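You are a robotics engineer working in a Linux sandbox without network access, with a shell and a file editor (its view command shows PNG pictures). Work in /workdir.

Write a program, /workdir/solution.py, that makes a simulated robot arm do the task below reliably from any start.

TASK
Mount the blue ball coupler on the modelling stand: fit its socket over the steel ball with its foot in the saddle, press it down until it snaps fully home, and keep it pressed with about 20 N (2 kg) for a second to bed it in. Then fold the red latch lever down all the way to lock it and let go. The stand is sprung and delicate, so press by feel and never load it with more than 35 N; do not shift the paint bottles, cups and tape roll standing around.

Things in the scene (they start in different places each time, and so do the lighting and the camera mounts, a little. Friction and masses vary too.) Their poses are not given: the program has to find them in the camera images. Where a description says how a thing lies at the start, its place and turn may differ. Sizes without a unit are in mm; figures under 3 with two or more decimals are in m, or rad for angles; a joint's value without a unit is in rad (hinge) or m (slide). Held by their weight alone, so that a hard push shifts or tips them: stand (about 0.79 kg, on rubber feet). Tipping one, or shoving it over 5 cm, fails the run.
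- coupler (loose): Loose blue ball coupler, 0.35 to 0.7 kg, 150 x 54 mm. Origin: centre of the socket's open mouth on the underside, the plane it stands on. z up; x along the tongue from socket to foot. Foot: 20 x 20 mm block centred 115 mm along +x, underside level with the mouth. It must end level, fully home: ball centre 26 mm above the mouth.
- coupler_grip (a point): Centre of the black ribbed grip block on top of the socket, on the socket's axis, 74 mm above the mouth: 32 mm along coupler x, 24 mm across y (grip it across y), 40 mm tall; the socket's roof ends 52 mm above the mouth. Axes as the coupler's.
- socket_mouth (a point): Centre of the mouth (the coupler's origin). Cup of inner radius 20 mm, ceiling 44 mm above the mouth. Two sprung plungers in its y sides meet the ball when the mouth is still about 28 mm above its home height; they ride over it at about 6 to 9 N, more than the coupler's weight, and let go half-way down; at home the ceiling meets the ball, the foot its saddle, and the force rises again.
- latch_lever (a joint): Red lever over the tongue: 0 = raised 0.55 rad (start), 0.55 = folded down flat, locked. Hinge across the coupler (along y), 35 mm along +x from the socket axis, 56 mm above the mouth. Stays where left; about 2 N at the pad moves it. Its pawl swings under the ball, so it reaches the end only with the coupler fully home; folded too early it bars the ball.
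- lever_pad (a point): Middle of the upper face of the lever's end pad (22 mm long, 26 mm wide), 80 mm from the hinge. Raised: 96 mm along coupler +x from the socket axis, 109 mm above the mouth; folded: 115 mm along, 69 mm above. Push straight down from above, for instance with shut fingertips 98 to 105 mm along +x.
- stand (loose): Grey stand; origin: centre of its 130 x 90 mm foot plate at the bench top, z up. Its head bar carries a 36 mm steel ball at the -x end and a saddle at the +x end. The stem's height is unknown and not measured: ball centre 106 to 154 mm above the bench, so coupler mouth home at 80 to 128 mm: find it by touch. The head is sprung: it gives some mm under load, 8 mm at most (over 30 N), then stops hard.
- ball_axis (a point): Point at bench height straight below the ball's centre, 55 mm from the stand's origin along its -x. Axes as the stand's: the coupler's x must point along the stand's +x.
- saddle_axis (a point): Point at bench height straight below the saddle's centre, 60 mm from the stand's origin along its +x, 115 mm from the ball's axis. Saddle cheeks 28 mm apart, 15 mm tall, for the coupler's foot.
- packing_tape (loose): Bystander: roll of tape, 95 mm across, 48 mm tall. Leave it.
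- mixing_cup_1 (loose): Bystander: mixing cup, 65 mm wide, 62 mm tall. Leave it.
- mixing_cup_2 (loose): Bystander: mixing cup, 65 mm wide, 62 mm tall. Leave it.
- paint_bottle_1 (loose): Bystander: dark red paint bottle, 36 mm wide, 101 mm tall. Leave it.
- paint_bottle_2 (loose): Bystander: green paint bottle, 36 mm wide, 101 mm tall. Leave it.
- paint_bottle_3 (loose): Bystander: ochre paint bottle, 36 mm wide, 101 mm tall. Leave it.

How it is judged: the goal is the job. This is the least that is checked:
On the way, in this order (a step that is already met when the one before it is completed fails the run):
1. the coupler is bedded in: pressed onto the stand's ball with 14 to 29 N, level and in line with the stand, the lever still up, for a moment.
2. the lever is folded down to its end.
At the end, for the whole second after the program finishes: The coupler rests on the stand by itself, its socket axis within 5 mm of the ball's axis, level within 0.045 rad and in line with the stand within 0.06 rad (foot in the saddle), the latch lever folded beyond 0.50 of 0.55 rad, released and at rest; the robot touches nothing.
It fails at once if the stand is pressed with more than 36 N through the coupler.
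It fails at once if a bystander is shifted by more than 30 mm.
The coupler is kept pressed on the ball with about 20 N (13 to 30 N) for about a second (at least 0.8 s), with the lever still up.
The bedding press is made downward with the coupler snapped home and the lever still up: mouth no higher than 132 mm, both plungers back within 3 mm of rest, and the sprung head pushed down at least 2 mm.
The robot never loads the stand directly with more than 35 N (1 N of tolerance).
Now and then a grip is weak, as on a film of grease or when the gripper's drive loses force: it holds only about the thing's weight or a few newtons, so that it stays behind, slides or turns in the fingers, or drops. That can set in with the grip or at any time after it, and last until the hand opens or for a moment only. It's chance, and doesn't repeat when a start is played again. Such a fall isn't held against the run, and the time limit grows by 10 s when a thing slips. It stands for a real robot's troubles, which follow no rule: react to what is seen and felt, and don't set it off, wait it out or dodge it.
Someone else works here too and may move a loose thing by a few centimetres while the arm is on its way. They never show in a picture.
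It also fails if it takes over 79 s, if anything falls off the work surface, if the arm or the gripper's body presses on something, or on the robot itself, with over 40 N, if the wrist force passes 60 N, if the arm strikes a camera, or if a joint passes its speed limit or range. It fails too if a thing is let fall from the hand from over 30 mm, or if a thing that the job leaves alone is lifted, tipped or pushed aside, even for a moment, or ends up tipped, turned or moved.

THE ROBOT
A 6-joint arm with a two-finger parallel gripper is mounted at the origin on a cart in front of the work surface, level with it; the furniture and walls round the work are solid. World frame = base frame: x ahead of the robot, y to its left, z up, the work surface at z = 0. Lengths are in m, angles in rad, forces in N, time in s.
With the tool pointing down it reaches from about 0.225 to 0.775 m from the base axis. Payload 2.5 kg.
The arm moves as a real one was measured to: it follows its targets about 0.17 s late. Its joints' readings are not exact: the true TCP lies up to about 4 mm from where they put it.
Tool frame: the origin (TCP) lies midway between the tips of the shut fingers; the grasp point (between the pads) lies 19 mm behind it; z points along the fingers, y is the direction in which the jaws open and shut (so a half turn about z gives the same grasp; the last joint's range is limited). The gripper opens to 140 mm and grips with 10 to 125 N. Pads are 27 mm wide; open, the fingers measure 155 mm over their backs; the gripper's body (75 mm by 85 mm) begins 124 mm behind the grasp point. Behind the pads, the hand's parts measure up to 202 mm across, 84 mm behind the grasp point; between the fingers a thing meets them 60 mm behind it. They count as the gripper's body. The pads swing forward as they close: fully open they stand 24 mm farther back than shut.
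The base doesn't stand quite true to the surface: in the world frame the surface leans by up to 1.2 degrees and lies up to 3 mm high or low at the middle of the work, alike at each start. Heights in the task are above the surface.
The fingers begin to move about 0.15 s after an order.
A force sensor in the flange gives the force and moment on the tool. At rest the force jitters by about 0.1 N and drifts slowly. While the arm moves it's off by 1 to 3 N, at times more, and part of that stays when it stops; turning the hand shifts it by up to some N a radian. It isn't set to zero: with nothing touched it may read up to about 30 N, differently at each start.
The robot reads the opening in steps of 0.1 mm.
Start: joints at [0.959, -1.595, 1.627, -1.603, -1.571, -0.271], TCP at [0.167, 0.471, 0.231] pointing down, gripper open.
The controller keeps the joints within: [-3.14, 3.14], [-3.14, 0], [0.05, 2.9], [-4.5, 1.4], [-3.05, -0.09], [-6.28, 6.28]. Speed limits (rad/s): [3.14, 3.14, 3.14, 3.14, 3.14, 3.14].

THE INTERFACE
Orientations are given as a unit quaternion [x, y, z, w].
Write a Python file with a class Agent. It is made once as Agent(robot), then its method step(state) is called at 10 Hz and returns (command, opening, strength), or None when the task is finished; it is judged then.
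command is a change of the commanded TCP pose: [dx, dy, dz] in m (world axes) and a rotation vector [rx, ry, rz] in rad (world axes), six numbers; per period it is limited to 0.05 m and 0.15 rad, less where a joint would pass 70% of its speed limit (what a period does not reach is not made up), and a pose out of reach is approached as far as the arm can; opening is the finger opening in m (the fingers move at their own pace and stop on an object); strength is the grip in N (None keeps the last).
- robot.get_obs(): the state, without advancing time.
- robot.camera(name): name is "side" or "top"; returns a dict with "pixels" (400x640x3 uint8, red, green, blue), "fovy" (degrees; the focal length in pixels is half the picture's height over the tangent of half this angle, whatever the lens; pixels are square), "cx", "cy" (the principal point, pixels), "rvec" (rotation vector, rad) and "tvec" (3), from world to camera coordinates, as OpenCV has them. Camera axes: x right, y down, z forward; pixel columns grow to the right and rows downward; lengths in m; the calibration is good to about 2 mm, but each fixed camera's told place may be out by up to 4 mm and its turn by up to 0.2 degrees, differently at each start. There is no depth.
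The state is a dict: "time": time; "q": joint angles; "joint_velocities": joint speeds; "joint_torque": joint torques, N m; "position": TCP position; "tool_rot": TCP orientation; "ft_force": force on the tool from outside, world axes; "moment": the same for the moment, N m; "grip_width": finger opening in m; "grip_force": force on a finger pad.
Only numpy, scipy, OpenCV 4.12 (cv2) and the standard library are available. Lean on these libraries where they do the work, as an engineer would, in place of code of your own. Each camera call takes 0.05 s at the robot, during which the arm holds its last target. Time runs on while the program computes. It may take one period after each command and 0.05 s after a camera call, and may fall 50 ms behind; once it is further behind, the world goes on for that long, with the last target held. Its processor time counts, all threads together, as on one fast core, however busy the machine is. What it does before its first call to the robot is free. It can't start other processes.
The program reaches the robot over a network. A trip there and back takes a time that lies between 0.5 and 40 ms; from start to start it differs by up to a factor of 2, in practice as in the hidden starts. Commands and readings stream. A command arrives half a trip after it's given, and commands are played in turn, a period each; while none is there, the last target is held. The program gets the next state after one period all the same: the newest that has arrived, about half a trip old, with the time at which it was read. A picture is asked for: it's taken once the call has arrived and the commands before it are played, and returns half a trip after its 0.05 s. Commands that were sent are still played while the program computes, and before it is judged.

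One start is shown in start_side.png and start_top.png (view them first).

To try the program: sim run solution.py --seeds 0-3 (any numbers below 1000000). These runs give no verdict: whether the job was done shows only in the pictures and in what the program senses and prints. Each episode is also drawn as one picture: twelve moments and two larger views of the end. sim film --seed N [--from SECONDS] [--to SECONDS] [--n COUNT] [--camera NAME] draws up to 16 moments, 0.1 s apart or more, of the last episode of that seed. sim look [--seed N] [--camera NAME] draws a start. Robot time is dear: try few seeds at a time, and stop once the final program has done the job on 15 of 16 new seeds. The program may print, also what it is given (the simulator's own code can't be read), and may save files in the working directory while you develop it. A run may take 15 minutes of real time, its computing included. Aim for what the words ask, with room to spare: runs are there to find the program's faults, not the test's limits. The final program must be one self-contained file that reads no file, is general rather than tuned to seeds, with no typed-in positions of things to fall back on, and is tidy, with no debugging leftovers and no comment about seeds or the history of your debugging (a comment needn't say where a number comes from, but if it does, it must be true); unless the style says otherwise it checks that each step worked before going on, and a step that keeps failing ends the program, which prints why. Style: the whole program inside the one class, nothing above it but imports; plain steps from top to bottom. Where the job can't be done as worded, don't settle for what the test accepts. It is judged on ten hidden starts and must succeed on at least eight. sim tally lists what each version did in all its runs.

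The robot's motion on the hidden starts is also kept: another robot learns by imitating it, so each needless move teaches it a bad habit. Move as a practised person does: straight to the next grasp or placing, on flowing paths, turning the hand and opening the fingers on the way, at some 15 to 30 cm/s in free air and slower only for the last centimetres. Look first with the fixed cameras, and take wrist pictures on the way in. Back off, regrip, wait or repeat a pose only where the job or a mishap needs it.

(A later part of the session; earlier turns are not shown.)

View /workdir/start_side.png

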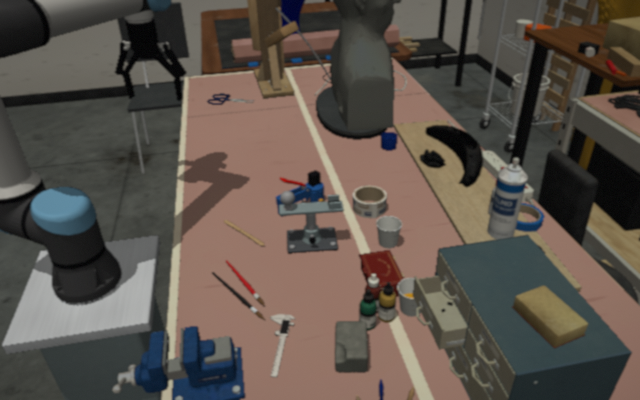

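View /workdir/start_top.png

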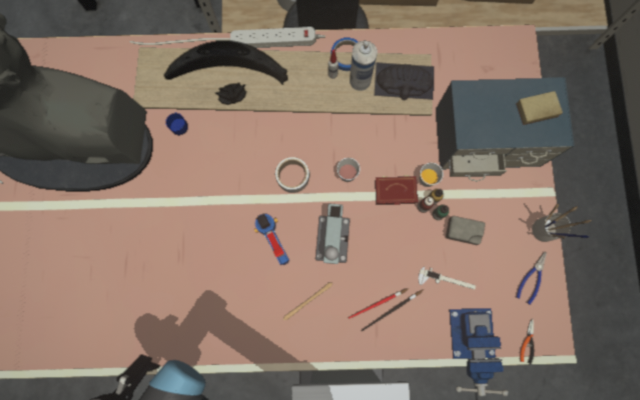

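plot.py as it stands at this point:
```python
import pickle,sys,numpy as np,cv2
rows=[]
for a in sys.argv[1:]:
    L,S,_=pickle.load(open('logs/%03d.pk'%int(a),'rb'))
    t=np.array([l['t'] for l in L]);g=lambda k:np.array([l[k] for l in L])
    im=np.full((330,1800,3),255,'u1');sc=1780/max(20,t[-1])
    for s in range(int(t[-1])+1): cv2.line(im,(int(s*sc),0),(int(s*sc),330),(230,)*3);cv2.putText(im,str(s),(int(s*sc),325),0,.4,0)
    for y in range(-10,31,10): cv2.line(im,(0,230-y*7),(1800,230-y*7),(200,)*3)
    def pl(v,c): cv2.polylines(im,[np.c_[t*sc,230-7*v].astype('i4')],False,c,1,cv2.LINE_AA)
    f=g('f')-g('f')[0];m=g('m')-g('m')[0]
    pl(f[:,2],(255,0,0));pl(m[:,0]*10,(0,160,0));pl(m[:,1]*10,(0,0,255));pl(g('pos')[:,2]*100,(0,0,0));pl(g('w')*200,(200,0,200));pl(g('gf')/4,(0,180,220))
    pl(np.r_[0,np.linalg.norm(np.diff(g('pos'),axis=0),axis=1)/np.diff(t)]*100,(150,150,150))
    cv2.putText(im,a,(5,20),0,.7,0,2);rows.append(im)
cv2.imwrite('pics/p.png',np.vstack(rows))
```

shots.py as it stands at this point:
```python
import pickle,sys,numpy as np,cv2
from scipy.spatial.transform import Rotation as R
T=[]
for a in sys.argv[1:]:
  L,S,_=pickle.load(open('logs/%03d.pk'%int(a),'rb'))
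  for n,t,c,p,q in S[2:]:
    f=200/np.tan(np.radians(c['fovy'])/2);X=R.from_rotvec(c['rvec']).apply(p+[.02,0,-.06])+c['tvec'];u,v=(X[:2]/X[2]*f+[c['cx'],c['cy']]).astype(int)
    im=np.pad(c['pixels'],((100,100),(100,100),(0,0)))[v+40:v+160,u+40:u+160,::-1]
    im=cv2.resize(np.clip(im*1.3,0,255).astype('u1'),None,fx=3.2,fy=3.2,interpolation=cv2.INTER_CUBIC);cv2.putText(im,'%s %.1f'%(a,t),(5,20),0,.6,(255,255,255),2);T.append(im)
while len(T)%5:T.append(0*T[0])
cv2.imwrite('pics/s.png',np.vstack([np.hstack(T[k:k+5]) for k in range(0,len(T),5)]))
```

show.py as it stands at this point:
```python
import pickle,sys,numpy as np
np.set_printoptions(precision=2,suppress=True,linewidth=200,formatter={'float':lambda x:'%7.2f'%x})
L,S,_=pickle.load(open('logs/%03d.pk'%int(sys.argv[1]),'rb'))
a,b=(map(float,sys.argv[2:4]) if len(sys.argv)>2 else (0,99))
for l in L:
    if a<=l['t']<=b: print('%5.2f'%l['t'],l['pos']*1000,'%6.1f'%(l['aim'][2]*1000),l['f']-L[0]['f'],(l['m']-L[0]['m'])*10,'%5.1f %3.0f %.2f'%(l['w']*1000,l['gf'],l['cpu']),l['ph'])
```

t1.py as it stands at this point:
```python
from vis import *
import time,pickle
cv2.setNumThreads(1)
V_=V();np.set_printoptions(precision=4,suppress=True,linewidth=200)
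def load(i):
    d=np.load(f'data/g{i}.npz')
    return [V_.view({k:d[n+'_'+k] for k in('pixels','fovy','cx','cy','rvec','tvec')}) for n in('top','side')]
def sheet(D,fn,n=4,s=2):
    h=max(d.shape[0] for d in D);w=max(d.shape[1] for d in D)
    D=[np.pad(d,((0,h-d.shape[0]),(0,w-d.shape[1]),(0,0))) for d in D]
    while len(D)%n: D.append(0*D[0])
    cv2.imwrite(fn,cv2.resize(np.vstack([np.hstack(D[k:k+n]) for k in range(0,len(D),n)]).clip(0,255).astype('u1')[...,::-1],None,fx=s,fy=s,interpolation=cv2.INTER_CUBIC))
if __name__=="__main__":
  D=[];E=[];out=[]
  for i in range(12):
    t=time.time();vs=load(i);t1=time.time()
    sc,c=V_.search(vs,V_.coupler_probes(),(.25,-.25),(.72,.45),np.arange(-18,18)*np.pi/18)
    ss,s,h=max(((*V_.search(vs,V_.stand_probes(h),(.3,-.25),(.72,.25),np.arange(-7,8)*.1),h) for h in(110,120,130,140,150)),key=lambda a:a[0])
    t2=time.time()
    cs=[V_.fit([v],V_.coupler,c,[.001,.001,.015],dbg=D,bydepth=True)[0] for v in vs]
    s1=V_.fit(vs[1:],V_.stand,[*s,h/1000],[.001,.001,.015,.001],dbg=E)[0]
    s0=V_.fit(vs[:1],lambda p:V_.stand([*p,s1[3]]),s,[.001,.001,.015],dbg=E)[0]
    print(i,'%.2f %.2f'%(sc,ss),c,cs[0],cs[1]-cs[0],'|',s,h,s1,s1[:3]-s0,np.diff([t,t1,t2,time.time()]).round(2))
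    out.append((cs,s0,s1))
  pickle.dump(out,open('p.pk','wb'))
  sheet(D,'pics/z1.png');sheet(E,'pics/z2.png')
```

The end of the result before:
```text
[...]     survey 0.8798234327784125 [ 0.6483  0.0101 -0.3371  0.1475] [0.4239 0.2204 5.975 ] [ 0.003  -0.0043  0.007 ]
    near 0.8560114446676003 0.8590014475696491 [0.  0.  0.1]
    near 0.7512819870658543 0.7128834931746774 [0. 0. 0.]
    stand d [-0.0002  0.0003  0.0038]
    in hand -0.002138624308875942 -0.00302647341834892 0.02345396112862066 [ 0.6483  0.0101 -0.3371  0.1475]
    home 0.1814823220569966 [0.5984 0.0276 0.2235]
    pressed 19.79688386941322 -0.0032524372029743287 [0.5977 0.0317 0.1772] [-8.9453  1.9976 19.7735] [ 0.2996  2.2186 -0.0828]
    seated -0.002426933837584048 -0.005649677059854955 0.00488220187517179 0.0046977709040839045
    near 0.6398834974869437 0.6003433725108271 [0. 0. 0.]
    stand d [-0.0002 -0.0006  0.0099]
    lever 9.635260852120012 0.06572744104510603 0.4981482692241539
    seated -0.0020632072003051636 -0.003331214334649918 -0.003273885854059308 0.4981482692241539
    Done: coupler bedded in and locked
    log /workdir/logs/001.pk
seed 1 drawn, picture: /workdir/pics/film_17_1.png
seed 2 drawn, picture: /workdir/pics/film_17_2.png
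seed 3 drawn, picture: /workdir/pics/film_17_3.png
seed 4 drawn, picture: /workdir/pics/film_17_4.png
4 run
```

```bash
cd /workdir; python3 plot.py 4 3 1; python3 shots.py 2 3 4; python3 show.py 4 8 14.5
```

View /workdir/pics/p.png

View /workdir/pics/s.png

```text
 8.05 [ 523.10   26.51  199.03]  194.9 [  -1.17    6.95   -4.11] [  -0.01    1.04    0.61]  20.7  98 0.00 mount/press_home
 8.15 [ 523.10   26.56  197.48]  193.3 [  -0.85    6.91   -3.63] [   0.19    1.02    0.46]  20.7  98 0.00 mount/press_home
 8.25 [ 523.11   26.73  196.00]  192.7 [  -2.22    8.34   -1.94] [   5.83    3.90    0.36]  20.8  98 0.00 mount/press_home
 8.35 [ 523.10   26.99  194.58]  192.5 [  -2.92    9.26    0.26] [  11.82    6.90    0.67]  20.8  98 0.00 mount/press_home
 8.45 [ 523.02   27.35  193.45]  192.3 [  -2.78   10.64    0.41] [  15.38    7.82    0.48]  20.8  98 0.00 mount/press_home
 8.55 [ 522.83   27.81  192.75]  192.0 [  -2.96   10.72    0.77] [  15.56    7.37    0.43]  20.8  98 0.00 mount/press_home
 8.65 [ 522.60   28.35  192.40]  191.8 [  -2.47    8.97    0.53] [   9.22    4.88    0.44]  20.8  98 0.00 mount/press_home
 8.75 [ 522.38   28.89  192.23]  190.7 [  -1.49    6.87    1.24] [   1.08    2.22    0.32]  20.8  98 0.00 mount/press_home
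 8.85 [ 522.19   29.39  192.09]  189.9 [  -1.10    5.45    1.52] [  -5.34    0.32    0.54]  20.7  98 0.00 mount/press_home
 8.95 [ 522.08   29.69  191.67]  189.5 [  -1.31    4.71    2.52] [  -8.28    0.12    0.39]  20.7  98 0.00 mount/press_home
 9.05 [ 522.01   29.85  190.94]  188.7 [  -1.09    5.54    3.02] [  -4.75    0.64    0.41]  20.7  99 0.00 mount/press_home
 9.15 [ 522.01   29.76  190.32]  187.8 [  -1.11    6.04    4.08] [  -1.59    1.87    0.59]  20.8  99 0.00 mount/press_home
 9.25 [ 522.04   29.55  189.69]  186.9 [  -0.89    6.60    4.08] [  -1.22    1.28    0.44]  20.8  99 0.00 mount/press_home
 9.35 [ 522.03   29.39  188.92]  186.0 [  -1.51    6.55    3.50] [  -0.96    1.40    0.33]  20.8  99 0.00 mount/press_home
 9.45 [ 521.95   29.31  188.00]  185.0 [  -1.54    6.42    2.71] [  -1.11    1.51    0.55]  20.8  99 0.00 mount/press_home
 9.55 [ 521.87   29.26  187.03]  183.9 [  -1.20    6.91    1.96] [  -1.13    1.94    0.53]  20.8  98 0.00 mount/press_home
 9.65 [ 521.79   29.24  186.01]  182.8 [  -1.26    6.43    1.55] [  -1.15    2.27    0.51]  20.8  98 0.00 mount/press_home
 9.75 [ 521.71   29.22  184.94]  181.7 [  -1.53    6.72    1.46] [  -1.58    2.27    0.35]  20.7  98 0.00 mount/press_home
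 9.85 [ 521.61   29.20  183.82]  180.5 [  -2.23    6.42    0.34] [  -1.55    2.28    0.56]  20.7  98 0.00 mount/press_home
 9.95 [ 521.49   29.18  182.67]  179.2 [  -2.28    6.21   -1.13] [  -1.93    2.35    0.52]  20.7  98 0.00 mount/press_home
10.05 [ 521.37   29.14  181.47]  177.9 [  -1.56    6.54   -1.04] [  -1.91    2.71    0.52]  20.7  98 0.00 mount/press_home
10.15 [ 521.25   29.09  180.19]  176.6 [  -1.40    6.12   -1.83] [  -2.14    2.73    0.52]  20.7  98 0.00 mount/press_home
10.25 [ 521.12   29.02  178.86]  175.2 [  -1.27    5.64   -2.93] [  -2.99    2.29    0.51]  20.7  98 0.00 mount/press_home
10.35 [ 521.03   28.94  177.55]  173.8 [  -1.29    5.55   -3.02] [  -2.97    1.21    0.58]  20.7  98 0.00 mount/press_home
10.45 [ 520.96   28.85  176.20]  172.5 [  -0.55    6.32   -3.17] [  -3.17   -0.06    0.30]  20.7  98 0.00 mount/press_home
10.55 [ 520.90   28.73  174.80]  170.9 [  -0.24    6.16   -4.58] [  -3.19   -1.07    0.19]  20.7  98 0.00 mount/press_home
10.65 [ 520.88   28.61  173.39]  169.2 [  -0.35    6.16   -4.94] [  -3.12   -1.29    0.40]  20.7  98 0.00 mount/press_home
10.75 [ 520.87   28.52  171.88]  167.6 [  -0.10    6.00   -5.61] [  -3.46   -1.58    0.32]  20.7  98 0.00 mount/press_home
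10.85 [ 520.85   28.49  170.30]  165.9 [  -0.29    6.37   -5.87] [  -3.63   -2.05    0.40]  20.7  98 0.00 mount/press_home
10.95 [ 520.84   28.48  168.64]  164.1 [   0.10    6.23   -6.52] [  -3.79   -2.78    0.36]  20.7  98 0.00 mount/press_home
11.05 [ 520.85   28.41  167.02]  162.7 [  -1.85    5.85   -3.14] [  -4.10    1.49    0.58]  20.7  98 0.00 mount/press_home
11.15 [ 520.94   28.42  165.63]  161.4 [  -3.24    5.46   -0.29] [  -2.64    4.81    0.49]  20.7  99 0.00 mount/press_home
11.25 [ 521.03   28.43  164.24]  160.5 [  -5.04    5.11    3.63] [  -2.03    8.31    0.79]  20.7  99 0.00 mount/press_home
11.35 [ 521.09   28.39  163.04]  159.8 [  -6.26    5.28    7.18] [  -1.68   12.96    0.88]  20.7  99 0.00 mount/press_home
11.45 [ 521.14   28.37  162.07]  159.5 [  -7.66    4.98   10.93] [  -1.08   17.48    0.87]  20.7 100 0.00 mount/press_home
11.55 [ 521.17   28.35  161.34]  159.4 [  -8.52    5.28   13.78] [  -0.90   20.84    1.07]  20.7 100 0.00 mount/press_home
11.65 [ 521.20   28.34  160.84]  159.3 [  -9.44    5.10   15.08] [  -0.80   23.02    0.95]  20.7 100 0.00 mount/press_home
11.75 [ 521.22   28.33  160.56]  159.4 [  -9.84    5.47   16.01] [  -0.87   24.30    1.22]  20.8 100 0.00 mount/press_home
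11.85 [ 521.22   28.32  160.43]  159.5 [ -10.26    4.82   16.54] [  -0.82   25.17    1.14]  20.8 100 0.00 mount/press_home
11.95 [ 521.23   28.32  160.40]  159.6 [ -10.64    4.83   16.44] [  -0.80   25.34    1.30]  20.8 100 0.00 mount/press_home
12.05 [ 521.23   28.32  160.44]  159.7 [ -10.46    4.80   16.30] [  -0.82   25.03    1.19]  20.8 100 0.00 mount/press_home
12.15 [ 521.22   28.32  160.50]  159.7 [ -10.30    5.02   15.75] [  -0.75   24.76    1.17]  20.8 100 0.00 mount/press_home
12.25 [ 521.22   28.32  160.58]  159.7 [  -9.80    5.11   15.78] [  -0.92   24.32    1.03]  20.8 100 0.00 mount/press_home
12.35 [ 521.22   28.32  160.62]  159.8 [  -9.84    4.65   15.74] [  -0.92   24.12    1.09]  20.8 100 0.00 mount/press_home
12.45 [ 521.22   28.33  160.66]  159.8 [  -9.84    4.73   15.82] [  -0.84   24.02    1.11]  20.8 100 0.00 mount/press_home
12.55 [ 521.22   28.32  160.70]  159.8 [  -9.94    4.95   15.57] [  -1.10   24.04    1.13]  20.8 100 0.00 mount/press_home
12.65 [ 521.22   28.32  160.73]  159.9 [  -9.89    5.21   15.71] [  -0.93   23.80    1.11]  20.8 100 0.00 mount/press_home
12.75 [ 521.21   28.33  160.75]  161.3 [ -10.13    4.90   15.29] [  -0.99   23.67    1.09]  20.8 100 0.46 let_go/glide
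12.99 [ 521.21   28.33  160.80]  163.4 [  -9.60    5.11   15.25] [  -0.97   23.16    1.10]  20.7 100 0.00 let_go/glide
13.09 [ 521.17   28.34  161.24]  164.9 [  -7.99    5.17   12.04] [  -1.74   17.49    0.86]  21.8  70 0.00 let_go/glide
13.19 [ 521.16   28.54  161.84]  169.5 [  -1.61    6.43   -0.16] [   0.47   -0.51    0.45]  43.8   0 0.00 fold_lever/glide
13.29 [ 521.17   28.55  163.35]  180.3 [  -1.06    7.12    0.05] [   0.41   -0.54    0.32]  45.0   0 0.00 fold_lever/glide
13.39 [ 521.15   28.58  165.96]  196.9 [  -1.22    7.04   -0.78] [   0.33   -0.59    0.41]  45.0   0 0.00 fold_lever/glide
13.49 [ 521.45   28.74  171.97]  214.3 [  -1.94    6.68   -0.96] [   0.31   -0.42    0.51]  45.0   0 0.00 fold_lever/glide
13.59 [ 523.12   29.29  183.09]  229.2 [  -1.79    5.50   -1.49] [   0.29   -0.14    0.42]  45.0   0 0.00 fold_lever/glide
13.69 [ 527.43   30.78  198.08]  240.7 [  -1.48    6.51   -1.33] [   0.31    0.08    0.19]  45.0   0 0.00 fold_lever/glide
13.79 [ 535.00   33.54  214.04]  247.8 [  -1.18    6.48   -0.66] [   0.12   -0.12    0.42]  45.0   0 0.00 fold_lever/glide
13.89 [ 545.90   37.61  228.25]  249.9 [  -2.19    5.46   -0.49] [   0.20   -0.10    0.63]  45.0   0 0.00 fold_lever/glide
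13.99 [ 559.72   42.81  239.24]  245.5 [  -0.59    6.05    0.47] [   0.34   -0.33    0.56]  44.1   0 0.00 fold_lever/glide
14.09 [ 575.64   48.85  246.00]  236.1 [  -1.44    7.02    0.89] [   0.31   -0.54    0.31]  20.6   0 0.00 fold_lever/glide
14.19 [ 592.32   55.19  247.42]  229.3 [   0.34    6.36    2.41] [   0.60   -1.39    0.26]   0.3   0 0.00 fold_lever/glide
14.29 [ 606.10   60.55  243.10]  225.3 [  -1.08    7.69    1.19] [   1.01   -1.66    0.49]   0.0   0 0.00 fold_lever
14.39 [ 613.91   63.72  236.06]  221.3 [  -1.10    6.53    0.26] [   0.68   -1.54    0.65]   0.0   0 0.00 fold_lever
14.49 [ 617.02   65.02  230.12]  217.3 [  -1.24    7.30    0.21] [   0.63   -0.88    0.58]   0.0   0 0.00 fold_lever
```

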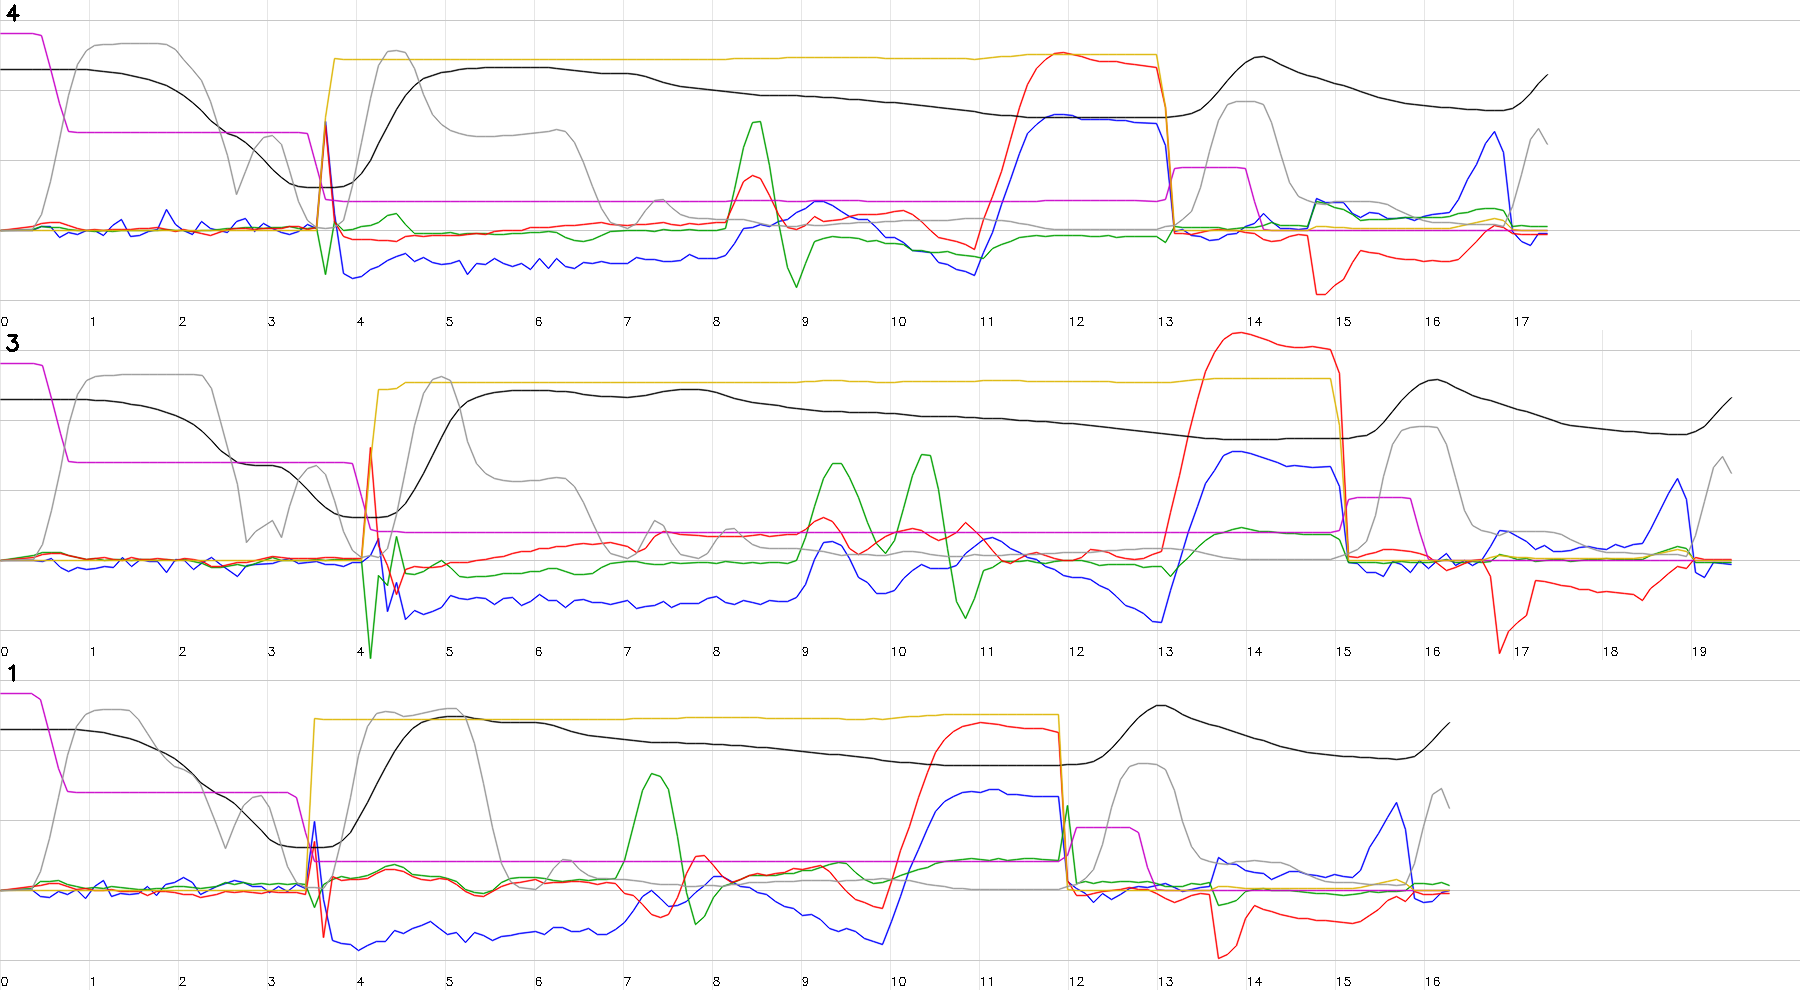

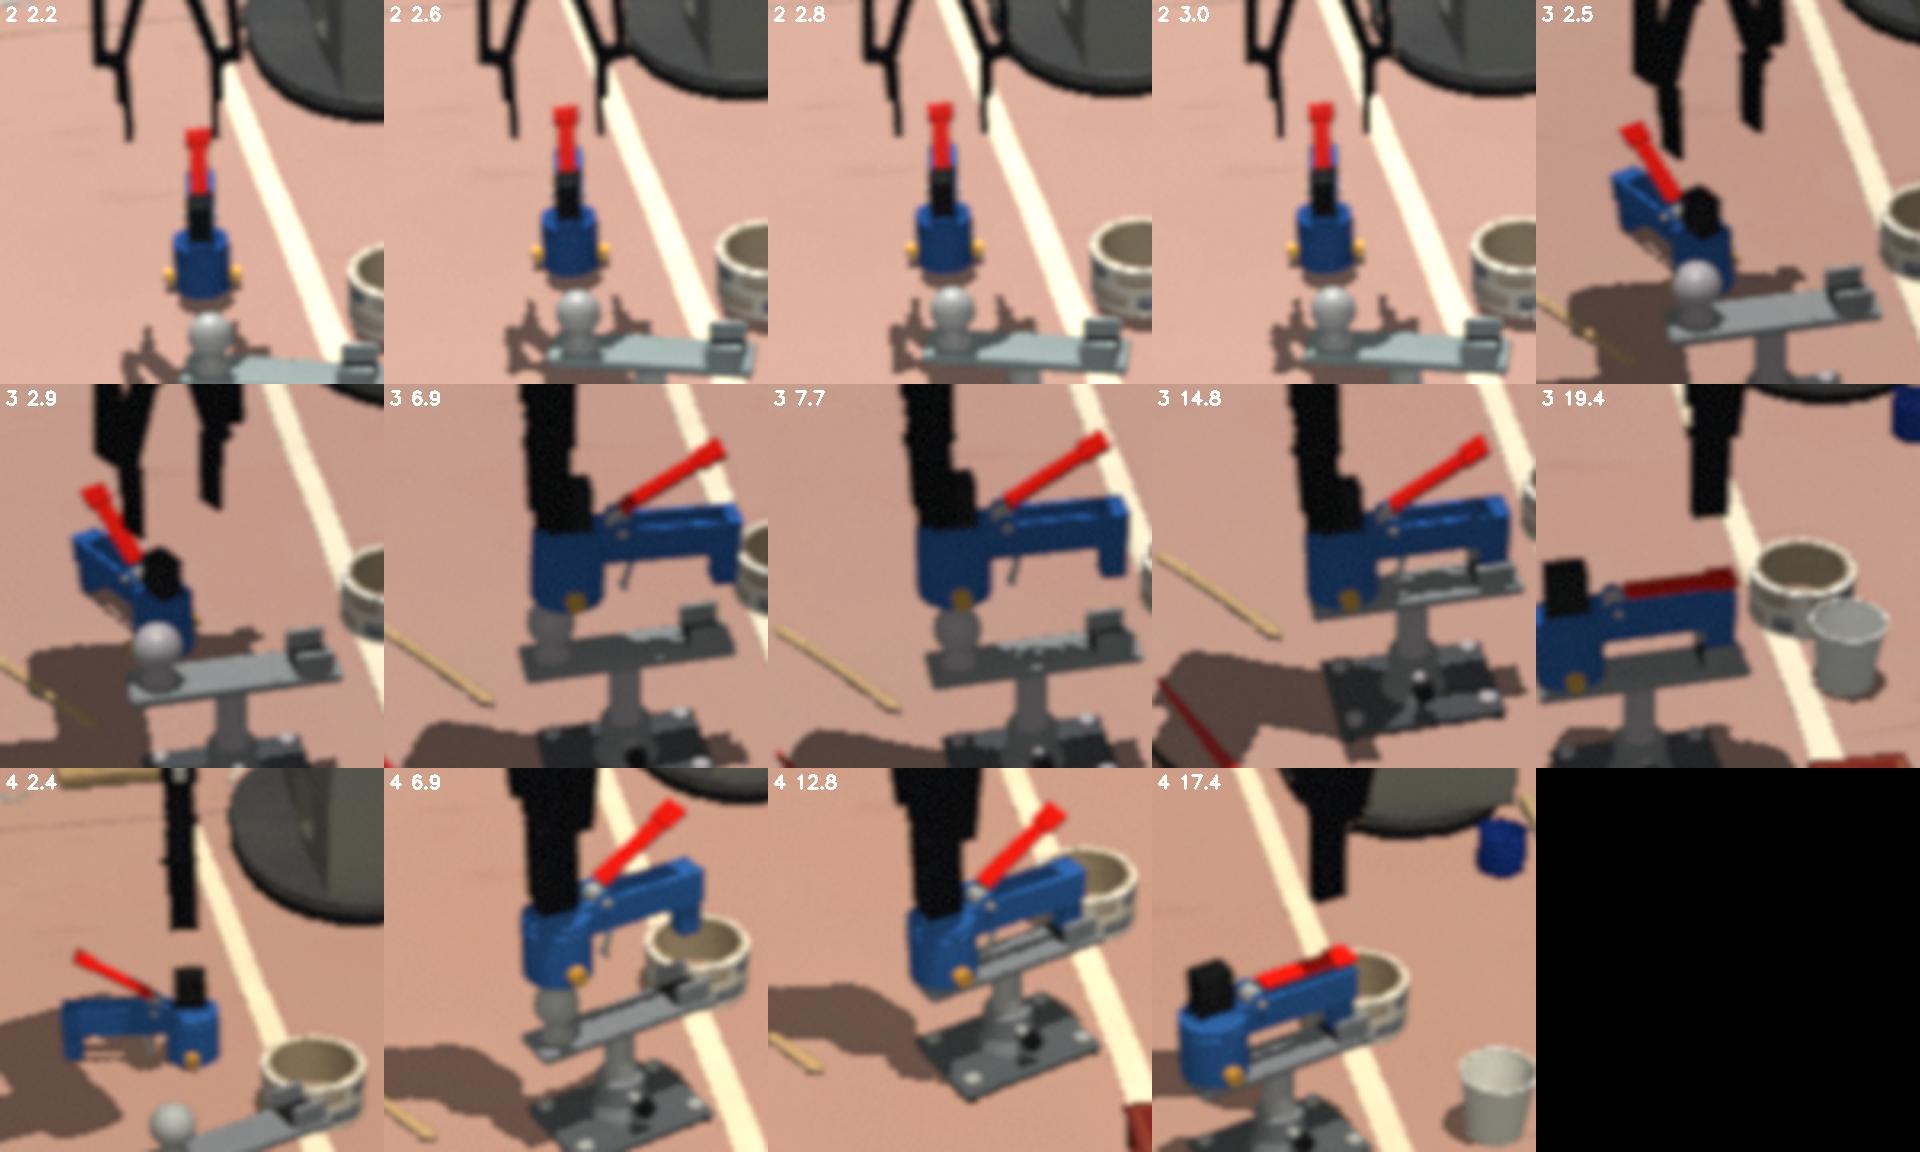

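```bash
cd /workdir; cat > off.py <<'E'
import pickle,numpy as np,cv2,importlib,solution,time
from scipy.spatial.transform import Rotation as Rot
from t1 import sheet
np.set_printoptions(precision=4,suppress=True,linewidth=200)
class Fake:
    def __init__(s,S): s.S=S;s.i=0
    def camera(s,n): c=s.S[s.i];s.i+=1;assert c[0]==n;return c[2]
def agent(k):
    L,S,_=pickle.load(open('logs/%03d.pk'%k,'rb'));a=solution.Agent(Fake(S));a.survey();return a,L,S
def pic(a,v,parts):
    seen,r=a.painter(v,parts);return np.hstack([seen,r(parts),128+2*(seen-r(parts))])
E
cat > t3.py <<'E'
from off import *
D=[]
for k in(2,3,4,1):
    a,L,S=agent(k);v=a.look('side')
    sc,f,m=a.search_near(v,a.coupler_probes(),a.coupler)
    for dy in(-.012,0,.012):
      for fr in ([],a.stand_model(a.stand)):
        p=a.fit(v,lambda p:a.coupler_model(p)+fr,f+[0,dy,0],[.001,.001,.015]);print(dy,len(fr),p-a.coupler)
        if dy==0:D.append(pic(a,v,a.coupler_model(p)+fr))
sheet(D,'pics/z1.png',2,3)
# sensor arm
for k in (0,1,3,4):
    L,S,_=pickle.load(open('logs/%03d.pk'%k,'rb'))
    X=[l for l in L if l['ph']=='fold_lever' or (k==0 and 18<l['t']<21.5)]
    F=np.array([l['f'] for l in X]);M=np.array([l['m'] for l in X])
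    print(k,np.linalg.lstsq(np.c_[M[:,1],F[:,2],np.ones(len(F))],F[:,0],rcond=None)[0], L[0]['q'])
E
python3 t3.py
```

View /workdir/pics/z1.png

```text
stand score 0.7211997819983441
survey 0.6648473199808372 [ 0.5954  0.0072 -0.3286  0.1191] [0.5569 0.2923 1.4241] [-0.0025  0.0037  0.0179]
near 0.32175121667250145 0.7554933080133402 [ 0.016  0.004 -0.1  ]
-0.012 0 [ 0.0163 -0.0108 -0.0023]
-0.012 15 [ 0.0165 -0.0098 -0.0019]
0 0 [ 0.0164 -0.0098 -0.0011]
0 15 [ 0.0164 -0.0092 -0.0024]
0.012 0 [ 0.0179  0.0016 -0.0006]
0.012 15 [ 0.0177  0.0011 -0.0029]
stand score 0.794711734937585
survey 0.8110417060132297 [ 0.5207 -0.0474  0.0665  0.1412] [0.5018 0.1333 2.0765] [ 0.0009 -0.0021 -0.001 ]
near 0.6376604044212485 0.7727569724028965 [-0.012  0.024  0.   ]
-0.012 0 [-0.0129  0.0133 -0.0461]
-0.012 15 [-0.0125  0.0139 -0.0397]
0 0 [-0.0127  0.0134 -0.0421]
0 15 [-0.0128  0.0141 -0.0423]
0.012 0 [-0.0129  0.0145 -0.0443]
0.012 15 [-0.0129  0.0145 -0.0431]
stand score 0.6457570946734884
survey 0.8666593443672612 [0.5768 0.0466 0.3636 0.1313] [0.5861 0.3408 2.975 ] [ 0.0054 -0.0081 -0.0082]
near 0.9554539806437943 0.9739313665426003 [ 0.004 -0.012 -0.1  ]
-0.012 0 [ 0.0007 -0.0035 -0.0129]
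-0.012 15 [ 0.0007 -0.0036 -0.0175]
0 0 [ 0.0007 -0.0027 -0.0084]
0 15 [ 0.0008 -0.0026 -0.006 ]
0.012 0 [ 0.0008 -0.0018  0.0059]
0.012 15 [ 0.0008 -0.0018  0.0059]
stand score 0.8172760009765625
survey 0.8798234327784125 [ 0.6483  0.0101 -0.3371  0.1475] [0.4239 0.2204 5.975 ] [ 0.003  -0.0043  0.007 ]
near 0.8560114446676003 0.8590014475696491 [0.  0.  0.1]
-0.012 0 [-0.0022 -0.0003  0.0059]
-0.012 15 [-0.0022 -0.0003  0.0058]
0 0 [-0.0022  0.0004  0.003 ]
0 15 [-0.0022  0.0004  0.0029]
0.012 0 [-0.0025 -0.0002  0.0156]
0.012 15 [-0.0023  0.0004  0.0029]
0 [-2.7639 -0.0294  6.4155] [ 0.9587 -1.5945  1.6272 -1.6035 -1.5708 -0.2713]
1 [-2.9336  0.0043 -5.5469] [ 0.9587 -1.5945  1.6272 -1.6035 -1.5708 -0.2713]
3 [-2.6474  0.0995  2.8422] [ 0.9587 -1.5945  1.6272 -1.6035 -1.5708 -0.2713]
4 [-3.2513 -0.0482 -0.9804] [ 0.9587 -1.5945  1.6272 -1.6035 -1.5708 -0.2713]
```

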